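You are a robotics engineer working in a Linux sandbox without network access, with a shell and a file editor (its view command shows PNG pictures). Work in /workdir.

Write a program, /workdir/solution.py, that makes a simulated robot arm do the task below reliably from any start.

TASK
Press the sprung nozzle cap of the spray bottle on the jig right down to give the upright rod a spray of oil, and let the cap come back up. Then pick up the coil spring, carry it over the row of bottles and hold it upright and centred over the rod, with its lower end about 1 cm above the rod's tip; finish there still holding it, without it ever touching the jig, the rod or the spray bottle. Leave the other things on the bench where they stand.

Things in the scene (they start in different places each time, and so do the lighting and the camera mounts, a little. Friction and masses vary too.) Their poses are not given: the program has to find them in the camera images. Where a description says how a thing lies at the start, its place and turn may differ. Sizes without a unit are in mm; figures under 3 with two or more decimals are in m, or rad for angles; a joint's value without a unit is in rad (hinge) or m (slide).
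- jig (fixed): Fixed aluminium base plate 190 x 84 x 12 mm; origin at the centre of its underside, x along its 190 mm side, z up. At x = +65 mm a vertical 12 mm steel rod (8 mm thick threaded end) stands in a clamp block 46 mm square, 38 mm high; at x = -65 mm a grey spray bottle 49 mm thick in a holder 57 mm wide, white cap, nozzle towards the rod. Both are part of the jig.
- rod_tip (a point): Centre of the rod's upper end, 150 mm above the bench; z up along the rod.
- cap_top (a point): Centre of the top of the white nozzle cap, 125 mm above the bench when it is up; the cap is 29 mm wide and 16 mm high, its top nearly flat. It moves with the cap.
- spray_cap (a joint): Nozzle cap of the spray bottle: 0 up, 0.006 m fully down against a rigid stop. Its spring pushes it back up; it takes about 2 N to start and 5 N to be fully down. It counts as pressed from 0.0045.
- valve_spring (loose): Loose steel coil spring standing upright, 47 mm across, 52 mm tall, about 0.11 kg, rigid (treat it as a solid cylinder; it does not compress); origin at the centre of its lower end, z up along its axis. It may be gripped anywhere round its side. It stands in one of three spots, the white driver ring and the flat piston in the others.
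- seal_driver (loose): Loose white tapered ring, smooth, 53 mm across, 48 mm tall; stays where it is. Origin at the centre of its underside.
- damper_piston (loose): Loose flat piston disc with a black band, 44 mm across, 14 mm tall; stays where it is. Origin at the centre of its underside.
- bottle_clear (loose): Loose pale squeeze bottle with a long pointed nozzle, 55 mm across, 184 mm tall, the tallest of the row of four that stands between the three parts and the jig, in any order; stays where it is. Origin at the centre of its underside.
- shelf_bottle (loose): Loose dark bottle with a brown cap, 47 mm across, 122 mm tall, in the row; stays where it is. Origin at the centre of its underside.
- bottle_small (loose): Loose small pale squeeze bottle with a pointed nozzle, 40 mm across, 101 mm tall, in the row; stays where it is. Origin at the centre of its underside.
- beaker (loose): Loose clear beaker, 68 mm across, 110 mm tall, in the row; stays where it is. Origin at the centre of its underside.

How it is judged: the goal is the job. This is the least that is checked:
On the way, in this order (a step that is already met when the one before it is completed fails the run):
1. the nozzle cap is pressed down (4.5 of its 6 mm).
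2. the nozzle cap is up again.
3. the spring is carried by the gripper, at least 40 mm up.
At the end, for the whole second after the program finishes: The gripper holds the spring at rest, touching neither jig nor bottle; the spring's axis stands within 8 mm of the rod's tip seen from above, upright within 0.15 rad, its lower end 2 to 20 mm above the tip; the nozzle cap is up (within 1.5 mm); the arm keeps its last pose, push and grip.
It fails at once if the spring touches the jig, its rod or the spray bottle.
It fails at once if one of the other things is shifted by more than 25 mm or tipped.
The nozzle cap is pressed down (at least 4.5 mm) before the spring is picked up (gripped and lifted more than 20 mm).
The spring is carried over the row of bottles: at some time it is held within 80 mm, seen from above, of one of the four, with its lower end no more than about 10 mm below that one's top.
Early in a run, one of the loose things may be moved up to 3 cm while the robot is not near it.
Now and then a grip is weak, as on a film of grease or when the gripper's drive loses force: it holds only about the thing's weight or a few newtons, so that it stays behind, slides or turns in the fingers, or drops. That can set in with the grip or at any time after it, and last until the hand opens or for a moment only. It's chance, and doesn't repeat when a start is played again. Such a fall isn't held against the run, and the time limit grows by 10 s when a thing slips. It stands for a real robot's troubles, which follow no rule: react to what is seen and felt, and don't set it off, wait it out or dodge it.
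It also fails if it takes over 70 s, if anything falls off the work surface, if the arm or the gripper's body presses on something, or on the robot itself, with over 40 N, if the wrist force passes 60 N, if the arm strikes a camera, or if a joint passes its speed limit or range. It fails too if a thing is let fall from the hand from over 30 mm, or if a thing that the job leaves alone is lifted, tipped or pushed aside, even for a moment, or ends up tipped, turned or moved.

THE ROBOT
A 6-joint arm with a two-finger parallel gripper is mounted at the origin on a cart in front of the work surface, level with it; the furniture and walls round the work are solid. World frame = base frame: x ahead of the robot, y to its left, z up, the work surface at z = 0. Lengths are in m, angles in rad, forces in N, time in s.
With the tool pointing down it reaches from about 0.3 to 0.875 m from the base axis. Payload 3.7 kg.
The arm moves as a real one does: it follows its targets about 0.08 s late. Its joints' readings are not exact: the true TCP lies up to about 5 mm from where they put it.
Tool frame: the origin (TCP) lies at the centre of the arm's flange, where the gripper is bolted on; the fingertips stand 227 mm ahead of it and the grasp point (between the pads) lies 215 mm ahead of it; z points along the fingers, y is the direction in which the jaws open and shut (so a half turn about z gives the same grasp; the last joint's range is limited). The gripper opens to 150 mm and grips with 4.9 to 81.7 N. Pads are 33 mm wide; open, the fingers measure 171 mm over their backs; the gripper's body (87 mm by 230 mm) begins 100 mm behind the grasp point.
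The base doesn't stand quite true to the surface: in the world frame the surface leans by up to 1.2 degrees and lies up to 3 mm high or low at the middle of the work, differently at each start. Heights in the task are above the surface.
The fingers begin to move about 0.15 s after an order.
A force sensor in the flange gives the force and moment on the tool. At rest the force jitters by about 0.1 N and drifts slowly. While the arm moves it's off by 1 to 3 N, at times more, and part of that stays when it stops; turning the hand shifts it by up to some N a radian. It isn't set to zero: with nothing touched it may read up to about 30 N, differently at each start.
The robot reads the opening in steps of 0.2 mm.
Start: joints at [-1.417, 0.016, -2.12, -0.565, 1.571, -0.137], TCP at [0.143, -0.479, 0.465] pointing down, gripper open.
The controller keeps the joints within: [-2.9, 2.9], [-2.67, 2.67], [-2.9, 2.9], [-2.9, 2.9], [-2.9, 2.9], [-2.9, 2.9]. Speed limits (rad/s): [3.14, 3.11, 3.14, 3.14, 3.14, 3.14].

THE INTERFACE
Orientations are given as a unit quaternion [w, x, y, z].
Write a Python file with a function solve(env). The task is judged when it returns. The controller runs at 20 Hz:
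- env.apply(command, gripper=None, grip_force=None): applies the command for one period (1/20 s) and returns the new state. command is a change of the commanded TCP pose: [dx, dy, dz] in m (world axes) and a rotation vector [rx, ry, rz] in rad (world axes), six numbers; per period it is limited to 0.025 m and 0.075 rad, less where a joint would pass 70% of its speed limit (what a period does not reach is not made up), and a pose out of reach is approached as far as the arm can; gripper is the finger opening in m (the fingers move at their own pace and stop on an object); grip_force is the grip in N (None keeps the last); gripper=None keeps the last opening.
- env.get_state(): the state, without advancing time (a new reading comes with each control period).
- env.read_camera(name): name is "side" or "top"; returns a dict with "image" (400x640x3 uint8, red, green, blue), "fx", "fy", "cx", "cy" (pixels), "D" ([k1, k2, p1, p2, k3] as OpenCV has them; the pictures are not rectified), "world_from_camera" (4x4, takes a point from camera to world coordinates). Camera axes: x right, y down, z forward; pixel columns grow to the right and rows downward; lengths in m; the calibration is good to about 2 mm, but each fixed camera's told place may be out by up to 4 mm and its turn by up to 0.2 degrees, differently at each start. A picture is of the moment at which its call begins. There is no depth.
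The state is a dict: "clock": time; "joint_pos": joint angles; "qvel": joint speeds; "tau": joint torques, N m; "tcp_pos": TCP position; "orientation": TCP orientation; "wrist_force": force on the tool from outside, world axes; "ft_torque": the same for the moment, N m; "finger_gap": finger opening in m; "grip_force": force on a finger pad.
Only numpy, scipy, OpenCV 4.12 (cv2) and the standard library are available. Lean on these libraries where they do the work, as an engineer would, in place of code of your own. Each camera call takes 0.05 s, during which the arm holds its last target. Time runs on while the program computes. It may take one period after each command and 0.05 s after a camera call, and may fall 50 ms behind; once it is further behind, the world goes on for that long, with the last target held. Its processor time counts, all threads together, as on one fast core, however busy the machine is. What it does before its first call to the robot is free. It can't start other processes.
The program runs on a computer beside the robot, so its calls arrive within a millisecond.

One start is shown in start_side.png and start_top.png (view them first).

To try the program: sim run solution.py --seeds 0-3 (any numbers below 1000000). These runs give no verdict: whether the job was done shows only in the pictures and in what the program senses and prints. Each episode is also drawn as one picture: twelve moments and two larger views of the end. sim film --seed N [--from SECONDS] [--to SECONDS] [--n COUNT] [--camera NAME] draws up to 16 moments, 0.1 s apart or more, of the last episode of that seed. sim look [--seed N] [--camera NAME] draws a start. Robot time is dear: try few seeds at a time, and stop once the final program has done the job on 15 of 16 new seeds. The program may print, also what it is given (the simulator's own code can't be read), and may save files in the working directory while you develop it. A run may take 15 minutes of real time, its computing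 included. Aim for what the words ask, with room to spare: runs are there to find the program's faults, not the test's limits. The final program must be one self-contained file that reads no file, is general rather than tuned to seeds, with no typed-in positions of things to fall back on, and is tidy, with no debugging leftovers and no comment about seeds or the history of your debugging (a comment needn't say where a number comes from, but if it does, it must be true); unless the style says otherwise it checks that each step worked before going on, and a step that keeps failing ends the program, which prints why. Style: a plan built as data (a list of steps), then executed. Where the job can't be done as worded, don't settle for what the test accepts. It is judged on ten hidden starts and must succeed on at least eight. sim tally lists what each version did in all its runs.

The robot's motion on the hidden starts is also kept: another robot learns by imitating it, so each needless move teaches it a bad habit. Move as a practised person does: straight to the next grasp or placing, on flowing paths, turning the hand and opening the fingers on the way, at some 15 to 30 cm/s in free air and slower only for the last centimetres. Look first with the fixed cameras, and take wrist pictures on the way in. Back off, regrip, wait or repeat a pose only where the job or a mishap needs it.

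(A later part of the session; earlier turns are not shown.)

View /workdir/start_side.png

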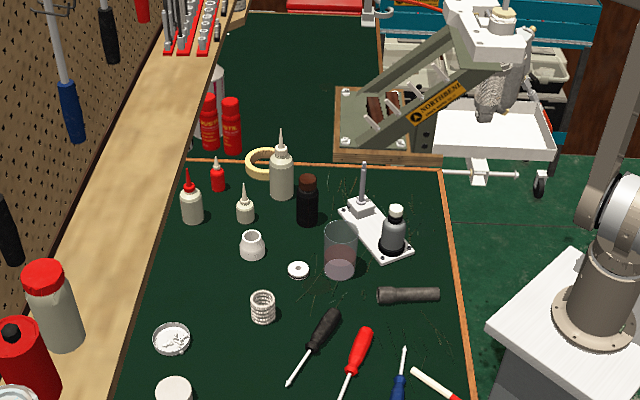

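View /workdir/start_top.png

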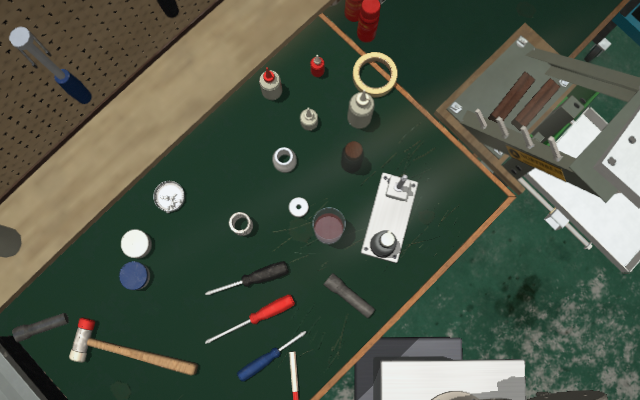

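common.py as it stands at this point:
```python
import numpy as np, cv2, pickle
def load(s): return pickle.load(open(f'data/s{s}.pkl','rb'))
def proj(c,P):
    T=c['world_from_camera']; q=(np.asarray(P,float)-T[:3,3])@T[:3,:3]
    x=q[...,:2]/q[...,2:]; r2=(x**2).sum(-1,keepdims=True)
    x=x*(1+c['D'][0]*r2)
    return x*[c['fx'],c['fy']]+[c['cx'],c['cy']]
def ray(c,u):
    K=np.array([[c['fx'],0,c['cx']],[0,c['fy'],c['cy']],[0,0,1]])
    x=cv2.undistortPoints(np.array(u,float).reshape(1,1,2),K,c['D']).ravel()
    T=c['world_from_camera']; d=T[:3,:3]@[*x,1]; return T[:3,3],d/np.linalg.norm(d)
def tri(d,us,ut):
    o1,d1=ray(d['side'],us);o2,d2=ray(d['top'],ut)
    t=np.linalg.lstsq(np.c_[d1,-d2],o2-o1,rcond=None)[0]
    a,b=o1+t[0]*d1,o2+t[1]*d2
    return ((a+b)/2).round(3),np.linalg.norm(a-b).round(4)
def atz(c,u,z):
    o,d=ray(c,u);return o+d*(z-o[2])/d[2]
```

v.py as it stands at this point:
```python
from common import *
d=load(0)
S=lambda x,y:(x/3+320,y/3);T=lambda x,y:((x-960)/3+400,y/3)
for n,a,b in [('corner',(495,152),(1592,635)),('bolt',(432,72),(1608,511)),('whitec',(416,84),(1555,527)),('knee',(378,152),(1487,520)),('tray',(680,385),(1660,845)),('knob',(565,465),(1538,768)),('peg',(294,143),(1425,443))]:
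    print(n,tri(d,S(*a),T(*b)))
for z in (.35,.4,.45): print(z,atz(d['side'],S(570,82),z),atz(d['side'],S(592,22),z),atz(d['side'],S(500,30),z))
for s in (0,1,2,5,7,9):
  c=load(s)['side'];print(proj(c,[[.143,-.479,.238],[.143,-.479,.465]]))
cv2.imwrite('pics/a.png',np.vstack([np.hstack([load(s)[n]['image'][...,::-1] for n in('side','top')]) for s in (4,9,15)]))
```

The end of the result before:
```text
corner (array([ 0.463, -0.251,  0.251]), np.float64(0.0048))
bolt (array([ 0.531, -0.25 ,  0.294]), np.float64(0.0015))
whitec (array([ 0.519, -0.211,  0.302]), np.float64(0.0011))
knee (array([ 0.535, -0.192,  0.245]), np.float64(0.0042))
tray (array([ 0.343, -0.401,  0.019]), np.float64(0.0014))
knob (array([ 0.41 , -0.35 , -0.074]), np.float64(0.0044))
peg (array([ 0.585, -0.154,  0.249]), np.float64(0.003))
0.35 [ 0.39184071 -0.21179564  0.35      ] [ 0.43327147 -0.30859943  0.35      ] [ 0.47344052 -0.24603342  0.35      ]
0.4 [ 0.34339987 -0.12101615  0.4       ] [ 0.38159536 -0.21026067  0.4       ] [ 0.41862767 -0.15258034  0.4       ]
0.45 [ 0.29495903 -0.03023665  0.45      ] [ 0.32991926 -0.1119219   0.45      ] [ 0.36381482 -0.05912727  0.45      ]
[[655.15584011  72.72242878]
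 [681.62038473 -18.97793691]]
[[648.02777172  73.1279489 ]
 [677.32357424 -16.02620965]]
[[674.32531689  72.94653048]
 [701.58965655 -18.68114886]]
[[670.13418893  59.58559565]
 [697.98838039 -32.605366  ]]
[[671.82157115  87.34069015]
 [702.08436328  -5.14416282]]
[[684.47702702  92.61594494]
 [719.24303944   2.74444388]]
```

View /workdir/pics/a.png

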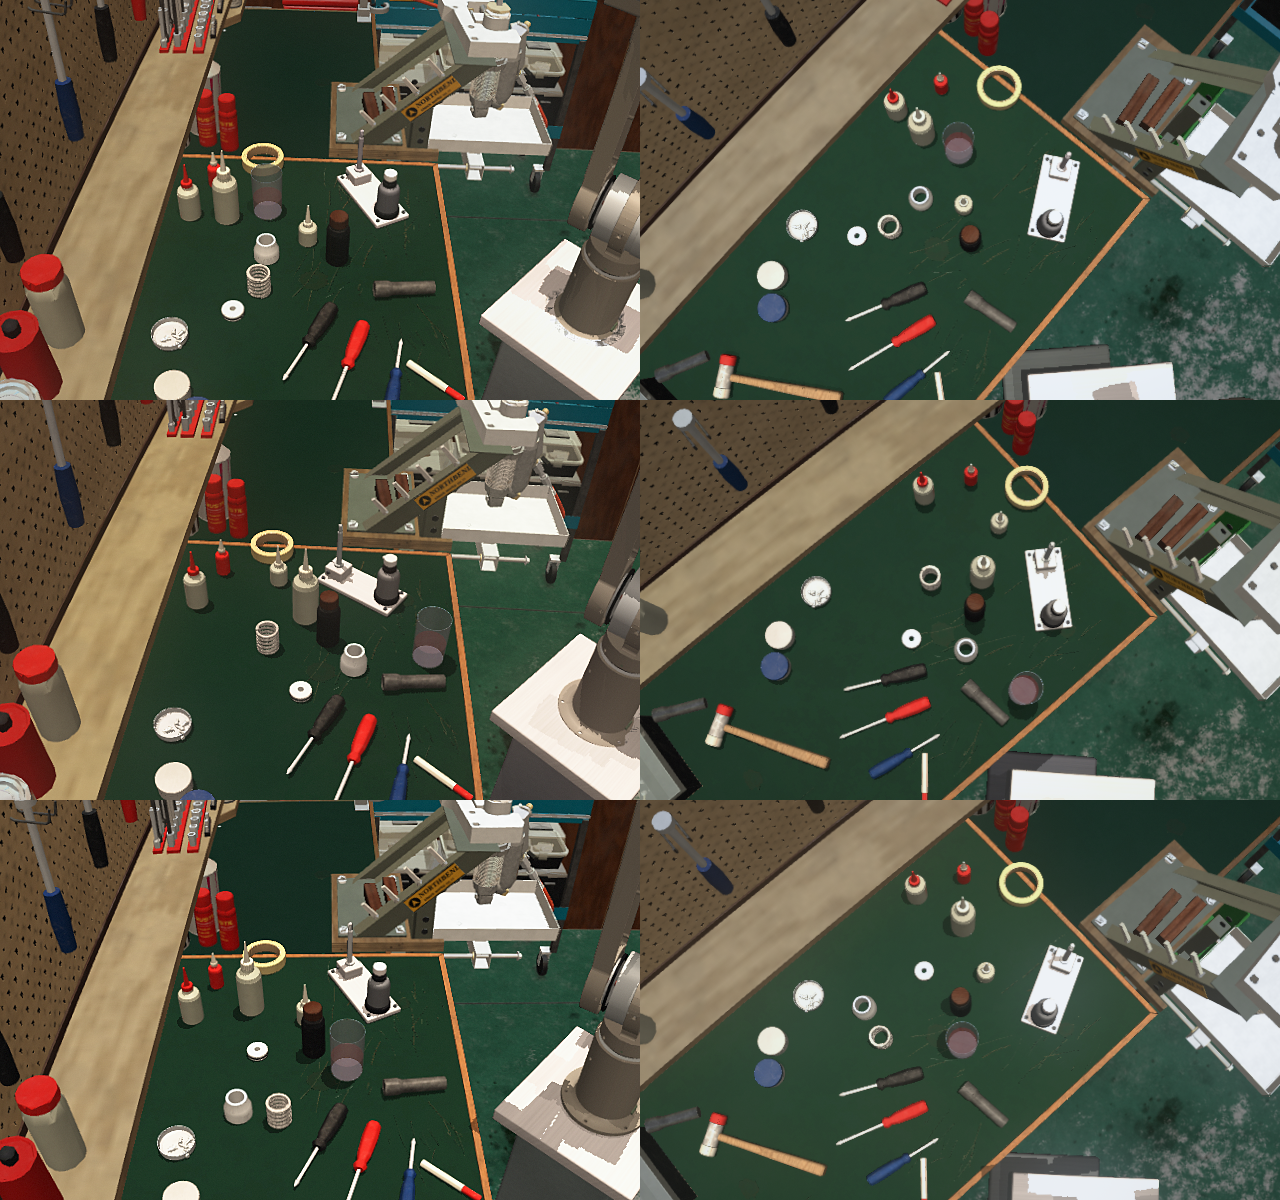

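```bash
cd /workdir; cat > v.py <<'E'
from common import *
d=load(0)
def edge(im,row,x0):
    r=im[row].astype(float)
    x=x0
    while r[x,0]>r[x,1]*0.9: x+=1
    return x-.5,row
S=[edge(d['side']['image'],r,x) for r,x in ((250,120),(300,110),(380,100))]
T=[edge(d['top']['image'],r,x) for r,x in ((60,220),(150,110),(220,50))]
for z in (.1,.15,.2,.25,.3,.35):
    print(z,[atz(d['side'],u,z)[:2].sum().round(3) for u in S],[atz(d['top'],u,z)[:2].sum().round(3) for u in T])
t=[]
for s in range(20):
    c=load(s)['top' if s%4 else 'side']; u=proj(c,[0.55,0.29,0.04]).astype(int)
    im=cv2.getRectSubPix(c['image'],(300,260),(float(u[0]),float(u[1]))).astype('f4')
    m=np.median(im.reshape(-1,3),0);print(s,m,np.percentile(im.reshape(-1,3),99,axis=0))
    q=(im[...,0]+2)/(im[...,1]+2)
    f=np.clip(np.dstack([(q-.72)/.16,(im[...,1]-m[1]*1.1)/(m[1]*1.3),(q-1.1)/.4]),0,1)
    t.append((f*255).astype('u1'))
cv2.imwrite(f'pics/a.png',np.vstack([np.hstack(t[i:i+5]) for i in range(0,20,5)]))
E
python3 v.py
```

View /workdir/pics/a.png

```text
0.1 [np.float64(1.217), np.float64(1.217), np.float64(1.218)] [np.float64(1.213), np.float64(1.211), np.float64(1.215)]
0.15 [np.float64(1.189), np.float64(1.189), np.float64(1.19)] [np.float64(1.187), np.float64(1.186), np.float64(1.189)]
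0.2 [np.float64(1.162), np.float64(1.161), np.float64(1.162)] [np.float64(1.161), np.float64(1.16), np.float64(1.163)]
0.25 [np.float64(1.134), np.float64(1.133), np.float64(1.134)] [np.float64(1.135), np.float64(1.134), np.float64(1.137)]
0.3 [np.float64(1.106), np.float64(1.106), np.float64(1.107)] [np.float64(1.109), np.float64(1.108), np.float64(1.111)]
0.35 [np.float64(1.078), np.float64(1.078), np.float64(1.079)] [np.float64(1.083), np.float64(1.082), np.float64(1.085)]
0 [28. 51. 36.] [251. 246. 238.]
1 [37. 63. 45.] [243. 238. 221.]
2 [36. 60. 44.] [241. 236. 227.]
3 [35. 58. 45.] [243. 240. 235.]
4 [36. 57. 38.] [247. 246. 241.]
5 [39. 66. 47.] [241. 246. 249.]
6 [46. 69. 53.] [238. 240. 245.]
7 [34. 60. 43.] [243. 245. 248.]
8 [40. 58. 37.] [248. 248. 239.]
9 [36. 62. 45.] [242. 245. 247.]
10 [39. 57. 43.] [245. 240. 233.]
11 [37. 61. 46.] [244. 239. 231.]
12 [26. 48. 32.] [250. 249. 247.]
13 [42. 60. 46.] [247. 247. 242.]
14 [38. 62. 46.] [244. 238. 232.]
15 [48. 72. 53.] [238. 242. 246.]
16 [31. 59. 39.] [254. 252. 248.]
17 [42. 60. 44.] [239. 243. 229.]
18 [36. 59. 43.] [245. 241. 233.]
19 [37. 58. 43.] [244. 245. 240.]
```

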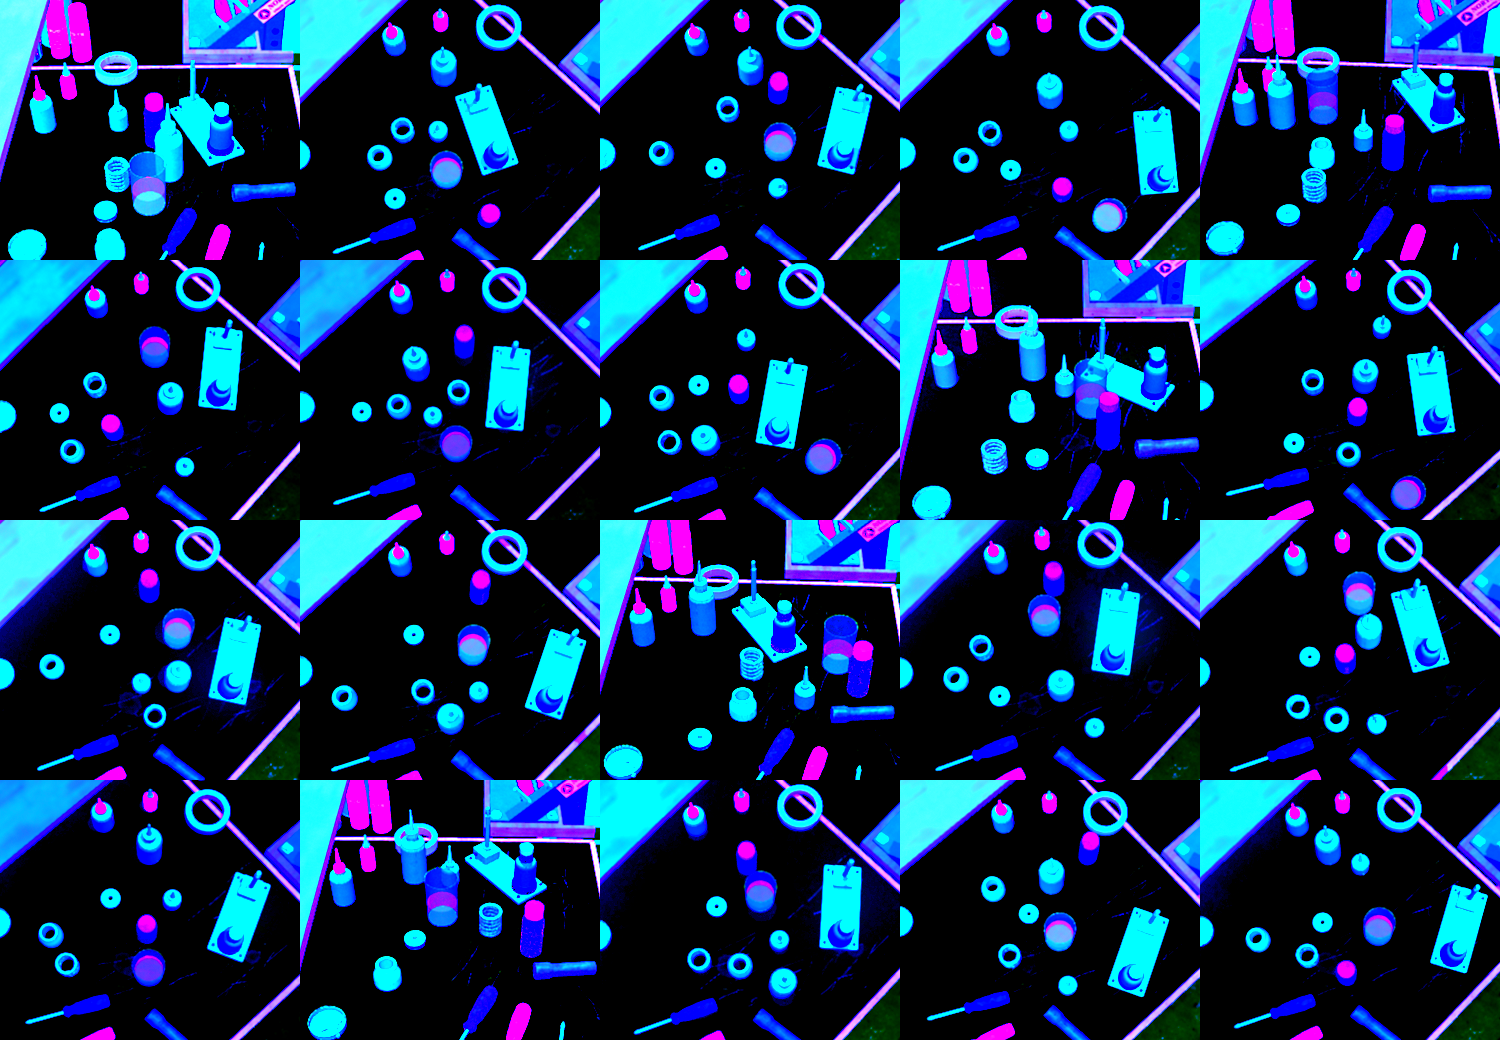

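```bash
cd /workdir; cat > p1.py <<'E'
"""Oil the rod with the spray bottle, then hold the coil spring over the rod's tip.

Everything on the bench is found by matching shape models to the two fixed cameras.
The job itself is the list of steps PLAN, at the end of the file.
"""
from collections import namedtuple

import cv2
import numpy as np
from scipy.interpolate import BSpline
from scipy.ndimage import gaussian_filter1d, map_coordinates
from scipy.optimize import least_squares
from scipy.spatial.transform import Rotation, Slerp

cv2.setNumThreads(1)
MM = 0.001
UP = np.array([0.0, 0.0, 1.0])


class StepFailed(Exception):
    """A step did not have the effect it should have."""


# ---------------------------------------------------------------- shapes

def pose(position=(0, 0, 0), rotvec=(0, 0, 0)):
    matrix = np.eye(4)
    matrix[:3, :3] = cv2.Rodrigues(np.array(rotvec, float))[0]
    matrix[:len(position), 3] = position
    return matrix


def transform(matrix, points):
    return np.asarray(points) @ matrix[:3, :3].T + matrix[:3, 3]


def turned(*profile, x=0):
    """Points of a convex solid of revolution, from (height, radius) pairs in mm."""
    angles = np.linspace(0, 2 * np.pi, 32, endpoint=False)
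    return MM * np.array([(x + r * np.cos(a), r * np.sin(a), z) for z, r in profile for a in angles])


def box(xs, ys, zs):
    return MM * np.array([(x, y, z) for x in xs for y in ys for z in zs], float)


# How a surface looks: (not green, bright, red), each from 0 to 1.
MAT, PALE, GREY, BLACK = (0, 0, 0), (1, 0.9, 0), (1, 0.4, 0), (1, 0, 0)
BROWN, GLASS, PINK = (1, 0, 1), (0.5, 0.2, 0), (1, 0.4, 0.5)

# A model is a list of convex parts, lowest first, and the two rims of its bore if it has one.
Model = namedtuple("Model", "parts bore", defaults=[()])

SPRING_RADIUS, SPRING_HEIGHT = 23.5 * MM, 52 * MM
ROD_TIP, CAP_TOP = MM * np.array([65, 0, 150]), MM * np.array([-65, 0, 125])
MODELS = {
    "jig": Model([
        (box((-95, 95), (-42, 42), (0, 12)), PALE),
        (box((42, 88), (-23, 23), (12, 38)), PALE),
        (turned((38, 6), (135, 6), x=65), GREY),
        (turned((135, 4), (150, 4), x=65), GREY),
        (turned((12, 28.5), (30, 28.5), x=-65), BLACK),
        (turned((30, 24.5), (88, 24.5), (99, 16), x=-65), GREY),
        (turned((99, 15), (109, 15), x=-65), BLACK),
        (turned((109, 14.5), (125, 14.5), x=-65), PALE)]),
    "spring": Model([(turned((0, 21.5), (2, 23.5), (50, 23.5), (52, 21.5)), PALE)],
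                    (turned((0, 17.5)), turned((52, 17.5)))),
    "ring": Model([(turned((0, 24), (5, 26.5), (22, 26.5), (48, 20)), PALE)],
                  (turned((0, 15)), turned((48, 15)))),
    "piston": Model([(turned((0, 22), (14, 22)), PALE)], (turned((0, 6)), turned((14, 6)))),
    "tall bottle": Model([
        (turned((0, 27.5), (104, 27.5), (121, 14)), PALE),
        (turned((121, 14), (138, 14)), PALE),
        (turned((138, 7), (184, 2)), PALE)]),
    "small bottle": Model([
        (turned((0, 20), (42, 20), (52, 10)), PALE),
        (turned((52, 10), (60, 10)), PALE),
        (turned((60, 6), (101, 2)), PALE)]),
    "dark bottle": Model([
        (turned((0, 23.5), (92, 23.5), (100, 18)), BLACK),
        (turned((100, 18.5), (122, 18.5)), BROWN)]),
    "beaker": Model([
        (turned((0, 31), (110, 34)), GLASS),
        (turned((0, 30), (45, 31)), PINK)]),
}
LOOSE = [name for name in MODELS if name != "jig"]


# ---------------------------------------------------------------- cameras

class View:
    """One picture, with the camera's pose corrected by a small motion in its own axes."""

    def __init__(self, shot, correction=np.eye(4)):
        self.pose = shot["world_from_camera"] @ correction
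        self.focal = np.array([shot["fx"], shot["fy"]])
        self.centre = np.array([shot["cx"], shot["cy"]])
        self.distortion = np.asarray(shot["D"], float)
        self.image = shot["image"].astype(np.float32)
        red, green = self.image[..., 0], self.image[..., 1]
        redness = (red + 2) / (green + 2)
        mat_level = np.median(green[::4, ::4][redness[::4, ::4] < 0.8])
        self.looks = np.clip(cv2.merge([(redness - 0.74) / 0.16,
                                        (green / mat_level - 1.15) / 1.1,
                                        (redness - 1.1) / 0.4]), 0, 1)

    def project(self, points, correction=np.eye(4)):
        camera = self.pose @ correction
        local = (np.asarray(points) - camera[:3, 3]) @ camera[:3, :3]
        x, y = local[..., 0] / local[..., 2], local[..., 1] / local[..., 2]
        k1, k2, p1, p2, k3 = self.distortion
        r2 = x * x + y * y
        gain = 1 + r2 * (k1 + r2 * (k2 + r2 * k3)) + 2 * (p1 * y + p2 * x)
        return np.stack([x * gain + p2 * r2, y * gain + p1 * r2], -1) * self.focal + self.centre

    def at_height(self, pixels, z):
        """Where the rays through some pixels cross a level plane."""
        bent = (np.asarray(pixels, float).reshape(-1, 1, 2) - self.centre) / self.focal
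        flat = cv2.undistortPoints(bent, np.eye(3), self.distortion)[:, 0]
        rays = np.c_[flat, np.ones(len(flat))] @ self.pose[:3, :3].T
        return self.pose[:3, 3] + rays * (z - self.pose[2, 3]) / rays[:, 2:]


def fill_hull(canvas, pixels, value):
    hull = cv2.convexHull(np.round(pixels * 16).astype(np.int32))
    return cv2.fillConvexPoly(canvas, hull, value, shift=4)


def mismatch(view, model, where, shifts):
    """How unlike the picture the model is (0: alike), at a pose moved by each of the shifts."""
    border, fine = 3, 3
    parts = [view.project(transform(where, points)) for points, _ in model.parts]
    corner = np.floor(np.vstack(parts).min(0)).astype(int) - border
    size = np.ceil(np.vstack(parts).max(0)).astype(int) + border + 1 - corner

    def draw(canvas, pixels, value):
        return fill_hull(canvas, (pixels - corner + 0.5) * fine - 0.5, value)

    canvas = np.zeros((*size[::-1] * fine, 3), np.float32)
    for pixels, (_, look) in zip(parts, model.parts):
        draw(canvas, pixels, look)
    outline = (canvas[1::fine, 1::fine, 0] > 0).astype(np.float32)
    mask = cv2.dilate(outline, cv2.getStructuringElement(cv2.MORPH_ELLIPSE, (2 * border + 1,) * 2))
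    if model.bore:
        near, far = (draw(np.zeros(canvas.shape[:2], np.uint8), view.project(transform(where, rim)), 1)
                     for rim in model.bore)
        canvas[near & far > 0] = MAT
    template = cv2.resize(canvas, tuple(size), interpolation=cv2.INTER_AREA)

    middle = transform(where, model.parts[0][0].mean(0))
    moves = view.project(middle + shifts) - view.project(middle)
    low, high = np.floor(moves.min(0)).astype(int), np.ceil(moves.max(0)).astype(int)
    span = size + high - low
    window = cv2.warpAffine(view.looks, np.c_[np.eye(2), -(corner + low)], tuple(span),
                            flags=cv2.INTER_NEAREST)
    weighted = template * mask[..., None]
    squares = (cv2.matchTemplate(cv2.transform(window * window, np.ones((1, 3))), mask, cv2.TM_CCORR)
               - 2 * cv2.matchTemplate(window, weighted, cv2.TM_CCORR) + (weighted * template).sum())
    return map_coordinates(squares / mask.sum(), (moves - low).T[::-1], order=1, mode="nearest")


def grid(reach, step):
    """Level shifts that fill a square."""
    ticks = np.linspace(-reach, reach, 2 * round(reach / step) + 1)
    x, y = np.meshgrid(ticks, ticks)
    return np.c_[x.ravel(), y.ravel(), np.zeros(x.size)]


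def best_match(view, model, where, reach, step=1.5 * MM):
    shifts = grid(reach, step)
    costs = mismatch(view, model, where, shifts)
    return costs.min(), pose(shifts[costs.argmin()]) @ where


# ---------------------------------------------------------------- finding things

REACH = (0.3, 0.875)
POOR_MATCH = 0.22


def blobs(top, smallest, largest):
    """Pixels at the middle of whatever stands on the mat within reach, by half its width."""
    solid = (top.looks[..., 0] > 0.45).astype(np.uint8)
    scale = top.pose[2, 3] / top.focal[0]
    _, labels, stats, _ = cv2.connectedComponentsWithStats(1 - solid, connectivity=4)
    solid[(stats[:, cv2.CC_STAT_AREA] * scale ** 2 < np.pi * SPRING_RADIUS ** 2)[labels]] = 1
    radius = scale * cv2.GaussianBlur(cv2.distanceTransform(solid, cv2.DIST_L2, 5), (0, 0), 1.5)
    peaks = (radius == cv2.dilate(radius, np.ones((11, 11)))) & (radius > smallest) & (radius < largest)
    pixels = cv2.connectedComponentsWithStats(peaks.astype(np.uint8))[3][1:]
    if not len(pixels):
        raise StepFailed("nothing is seen on the bench")
    distance = np.linalg.norm(top.at_height(pixels, 0), axis=1)
    return pixels[(distance > REACH[0]) & (distance < REACH[1])]


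def find_jig(top):
    """The plate is a bright rectangle of known size, darker at the spray bottle's end."""
    bright = (top.looks[..., :2].min(2) > 0.5).astype(np.uint8)
    found = []
    for contour in cv2.findContours(bright, cv2.RETR_LIST, cv2.CHAIN_APPROX_SIMPLE)[0]:
        if len(contour) < 4:
            continue
        outline = top.at_height(contour, 12 * MM)[:, :2].astype(np.float32)
        if not 0.4 < cv2.contourArea(outline) / (0.190 * 0.084) < 2:
            continue
        middle = cv2.minAreaRect(outline)[0]
        found += [best_match(top, MODELS["jig"], pose(middle, UP * yaw), 40 * MM, 2 * MM)
                  for yaw in np.radians(np.arange(0, 360, 20))]
    if not found:
        raise StepFailed("the jig is not seen")
    for step in np.radians([4, 1]):
        where = min(found, key=lambda f: f[0])[1]
        found = [best_match(top, MODELS["jig"], where @ pose(rotvec=UP * step * k), 9 * MM)
                 for k in range(-3, 4)]
    cost, where = min(found, key=lambda f: f[0])
    if cost > POOR_MATCH:
        raise StepFailed("nothing on the bench looks like the jig")
    return where


def find_loose(views):
    """Give each loose thing the blob that is most like it in both pictures."""
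    top, side = views["top"], views["side"]
    pixels = blobs(top, 13 * MM, 38 * MM)
    matches = []
    for name in LOOSE:
        model = MODELS[name]
        for spot in top.at_height(pixels, model.parts[0][0][:, 2].mean()):
            cost, where = best_match(top, model, pose(spot[:2]), 18 * MM)
            if cost < POOR_MATCH:
                side_cost = best_match(side, model, where, 15 * MM)[0]
                matches.append((cost + 0.5 * min(side_cost, POOR_MATCH), name, where))
                DBG.append((name,spot[:2].round(2),cost,side_cost))
    found = {}
    for _, name, where in sorted(matches, key=lambda m: m[0]):
        taken = any(np.linalg.norm((where - other)[:3, 3]) < 35 * MM for other in found.values())
        if name not in found and not taken:
            found[name] = where
    missing = [name for name in LOOSE if name not in found]
    if missing:
        raise StepFailed("not seen: " + ", ".join(missing))
    return found
DBG=[]
E
cat > t1.py <<'E'
from common import load
from p1 import *
import time
def overlay(v,things,centre,k=4,w=280,h=220):
    u=v.project(centre).astype(int); o=u-[w//2,h//2]
    im=cv2.warpAffine(v.image[...,::-1].astype('u1'),np.c_[np.eye(2),-o],(w,h))
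    im=cv2.resize(im,None,fx=k,fy=k,interpolation=2)
    for n,W in things.items():
        for P in [p for p,_ in MODELS[n].parts]+list(MODELS[n].bore):
            px=(v.project(transform(W,P))-o+.5)*k-.5
            cv2.polylines(im,[cv2.convexHull(px.round().astype('i4'))],True,(0,0,255) if n=='spring' else (255,200,0))
    return im
if __name__=='__main__':
  for s in range(20):
    t=time.process_time();DBG.clear()
    V={n:View(c) for n,c in load(s).items()}
    J=find_jig(V['top']);t1=time.process_time();F=find_loose(V);F['jig']=J
    print(s,round(t1-t,2),round(time.process_time()-t1,2),J[:2,3].round(3),F['spring'][:2,3].round(3))
    print('   ',' | '.join(n[:6]+' '+' '.join('%.0f+%.0f'%(100*a,100*b) for _,_,a,b in sorted([d for d in DBG if d[0]==n],key=lambda d:d[2]+.5*d[3])[:2]) for n in LOOSE))
    if s==2: cv2.imwrite('pics/a.png',np.vstack([overlay(v,F,[.55,.3,.07],5,280,180) for v in V.values()]))
E
OMP_NUM_THREADS=1 python3 t1.py
```

View /workdir/pics/a.png

```text
Traceback (most recent call last):
  File "/workdir/t1.py", line 17, in <module>
    J=find_jig(V['top']);t1=time.process_time();F=find_loose(V);F['jig']=J
                                                  ~~~~~~~~~~^^^
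  File "/workdir/p1.py", line 241, in find_loose
    raise StepFailed("not seen: " + ", ".join(missing))
p1.StepFailed: not seen: beaker
```

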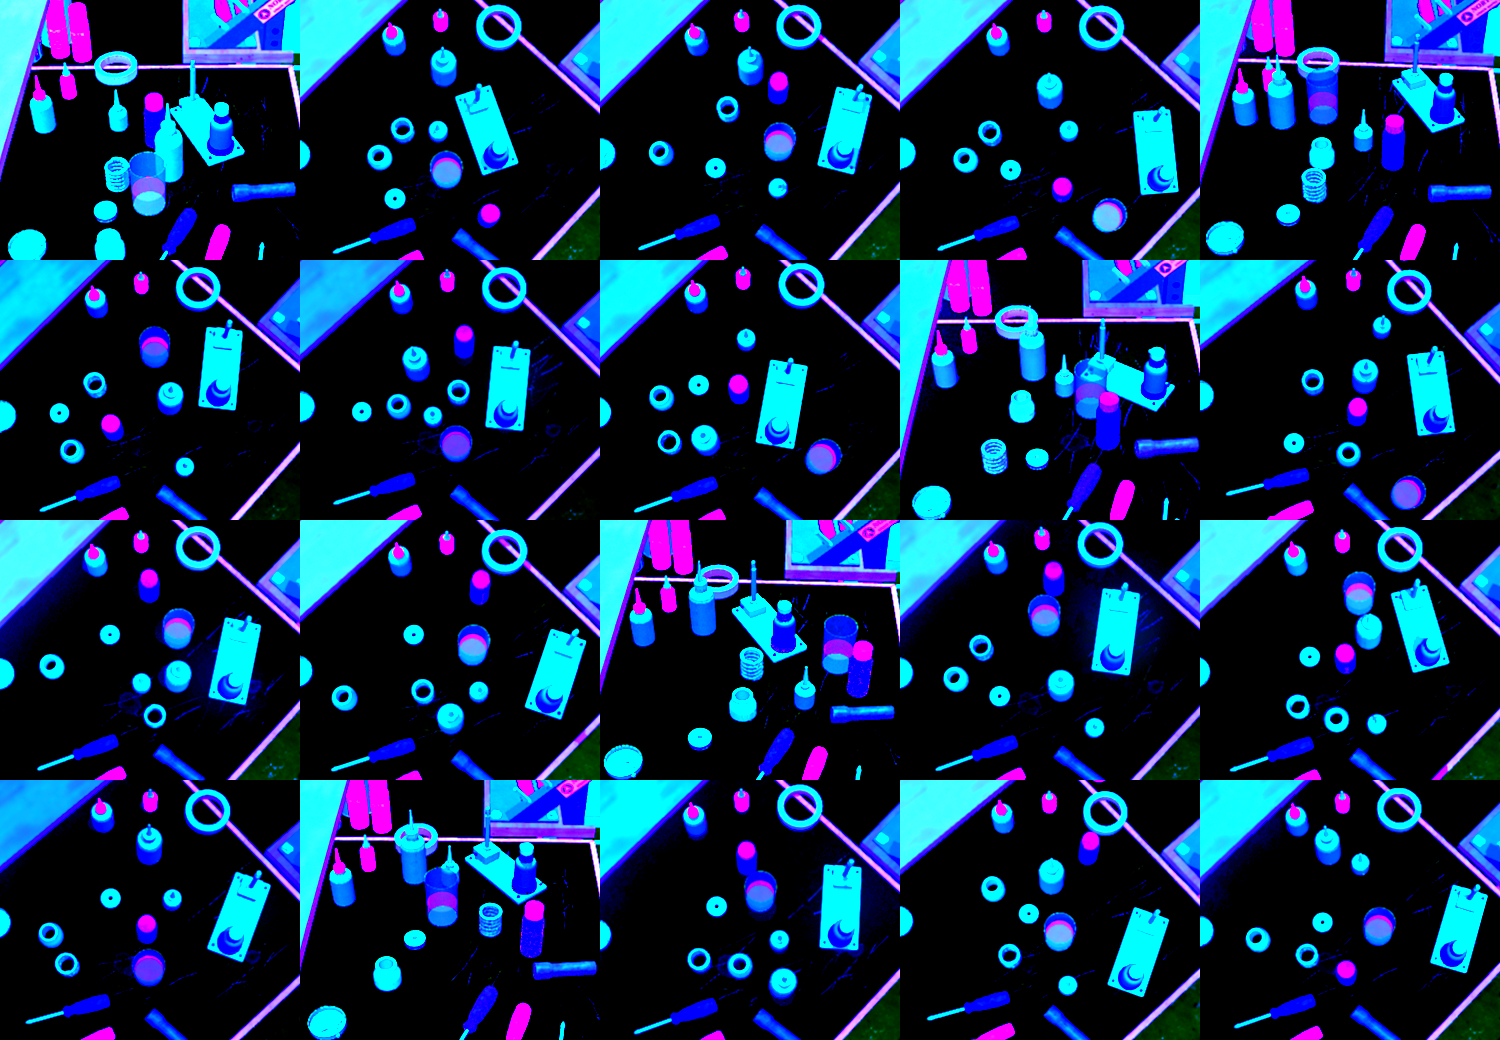

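```bash
cd /workdir; sed -i 's/13 \* MM, 38 \* MM/13 * MM, 46 * MM/; s/^POOR_MATCH = .*/POOR_MATCH = 0.35/' p1.py
python3 - <<'E'
s=open('p1.py').read()
s=s.replace("""interpolation=cv2.INTER_AREA)
""","""interpolation=cv2.INTER_AREA)
    template = cv2.GaussianBlur(template, (0, 0), 0.6)
    template[..., 0] = np.minimum(1, template[..., 0] + 5 * template[..., 1])  # a trace of white ends green
""")
open('p1.py','w').write(s)
E
OMP_NUM_THREADS=1 python3 t1.py
```

View /workdir/pics/a.png

```text
0 0.35 0.27 [0.499 0.176] [0.522 0.408]
    spring 14+13 11+25 | ring 7+7 21+28 | piston 11+15 11+27 | tall b 10+19 34+57 | small  9+15 17+52 | dark b 4+39 | beaker 18+30
1 0.23 0.24 [0.557 0.21 ] [0.556 0.396]
    spring 10+23 17+19 | ring 9+12 19+26 | piston 10+21 16+26 | tall b 16+19 35+37 | small  11+27 12+53 | dark b 4+6 | beaker 15+38
2 0.33 0.27 [0.553 0.074] [0.606 0.341]
    spring 11+22 19+13 | ring 13+8 22+27 | piston 9+20 18+26 | tall b 22+23 | small  11+15 15+56 | dark b 5+14 | beaker 15+27
3 0.27 0.25 [0.506 0.052] [0.549 0.426]
    spring 15+15 14+30 | ring 9+10 24+21 | piston 10+20 14+28 | tall b 18+22 35+81 | small  13+15 15+57 | dark b 7+6 | beaker 22+21
4 0.46 0.24 [0.528 0.068] [0.487 0.438]
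    spring 15+18 12+26 | ring 11+13 22+26 | piston 17+18 19+29 | tall b 28+27 34+78 | small  14+18 22+53 | dark b 5+5 | beaker 14+17
5 0.22 0.24 [0.604 0.126] [0.57  0.416]
    spring 14+15 13+26 | ring 14+9 25+33 | piston 15+20 21+31 | tall b 26+40 34+56 | small  13+25 33+32 | dark b 6+11 | beaker 15+20
6 0.26 0.22 [0.566 0.157] [0.55 0.27]
    spring 11+18 16+14 | ring 11+10 20+22 | piston 12+18 17+27 | tall b 23+14 35+79 | small  13+26 20+52 | dark b 7+19 | beaker 6+22
7 0.33 0.23 [ 0.797 -0.108] [0.439 0.468]
    spring 16+13 21+24 | ring 13+7 29+30 | piston 11+24 17+34 | tall b 22+25 | small  17+23 31+32 | dark b 6+32 | beaker 10+13
8 0.34 0.29 [0.473 0.139] [0.501 0.49 ]
    spring 14+14 16+20 | ring 9+9 23+26 | piston 11+22 19+31 | tall b 24+23 33+77 | small  18+20 15+56 | dark b 4+17 | beaker 12+37
9 0.38 0.21 [0.567 0.106] [0.565 0.377]
    spring 12+19 16+13 | ring 11+8 23+26 | piston 10+22 19+32 | tall b 24+25 35+86 | small  18+33 14+55 | dark b 5+12 | beaker 9+14
10 0.27 0.21 [0.528 0.097] [0.404 0.283]
    spring 7+18 16+13 | ring 9+7 22+23 | piston 9+19 14+28 | tall b 8+24 29+58 | small  9+21 16+48 | dark b 3+23 | beaker 14+20
11 0.39 0.25 [0.509 0.053] [0.458 0.349]
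    spring 8+15 14+13 | ring 10+7 22+20 | piston 11+19 15+46 | tall b 14+13 35+84 | small  11+35 32+29 | dark b 5+25 | beaker 17+18
12 0.27 0.21 [0.6   0.192] [0.529 0.307]
    spring 14+14 14+19 | ring 11+9 20+33 | piston 15+18 20+27 | tall b 28+27 34+50 | small  14+21 21+53 | dark b 7+18 | beaker 12+21
13 0.16 0.28 [0.599 0.14 ] [0.563 0.443]
    spring 16+14 13+21 | ring 9+7 23+27 | piston 9+20 18+25 | tall b 10+20 34+70 | small  9+12 13+55 | dark b 7+29 | beaker 15+19
14 0.22 0.29 [0.611 0.134] [0.426 0.404]
    spring 9+18 17+14 | ring 8+8 21+24 | piston 11+22 19+25 | tall b 15+58 35+79 | small  11+14 18+59 | dark b 5+21 | beaker 17+32
15 0.33 0.21 [0.554 0.092] [0.421 0.466]
    spring 16+15 18+13 | ring 14+7 22+31 | piston 13+24 20+97 | tall b 33+25 33+64 | small  21+59 32+40 | dark b 7+16 | beaker 10+13
16 0.32 0.22 [0.575 0.096] [0.479 0.243]
    spring 17+12 13+22 | ring 12+6 20+27 | piston 13+24 19+43 | tall b 30+28 34+79 | small  19+29 33+28 | dark b 6+11 | beaker 12+19
17 0.21 0.22 [0.559 0.087] [0.444 0.404]
    spring 14+14 13+17 | ring 7+9 25+22 | piston 11+20 15+28 | tall b 12+16 34+55 | small  12+14 18+57 | dark b 8+18 | beaker 14+17
18 0.27 0.24 [0.473 0.086] [0.443 0.375]
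    spring 11+20 14+14 | ring 7+10 22+26 | piston 12+20 21+27 | tall b 16+20 | small  12+13 33+29 | dark b 11+53 | beaker 18+13
19 0.26 0.21 [0.514 0.043] [0.451 0.387]
    spring 17+12 14+21 | ring 12+8 22+26 | piston 12+27 15+27 | tall b 21+24 34+79 | small  16+22 18+52 | dark b 7+15 | beaker 13+22
```

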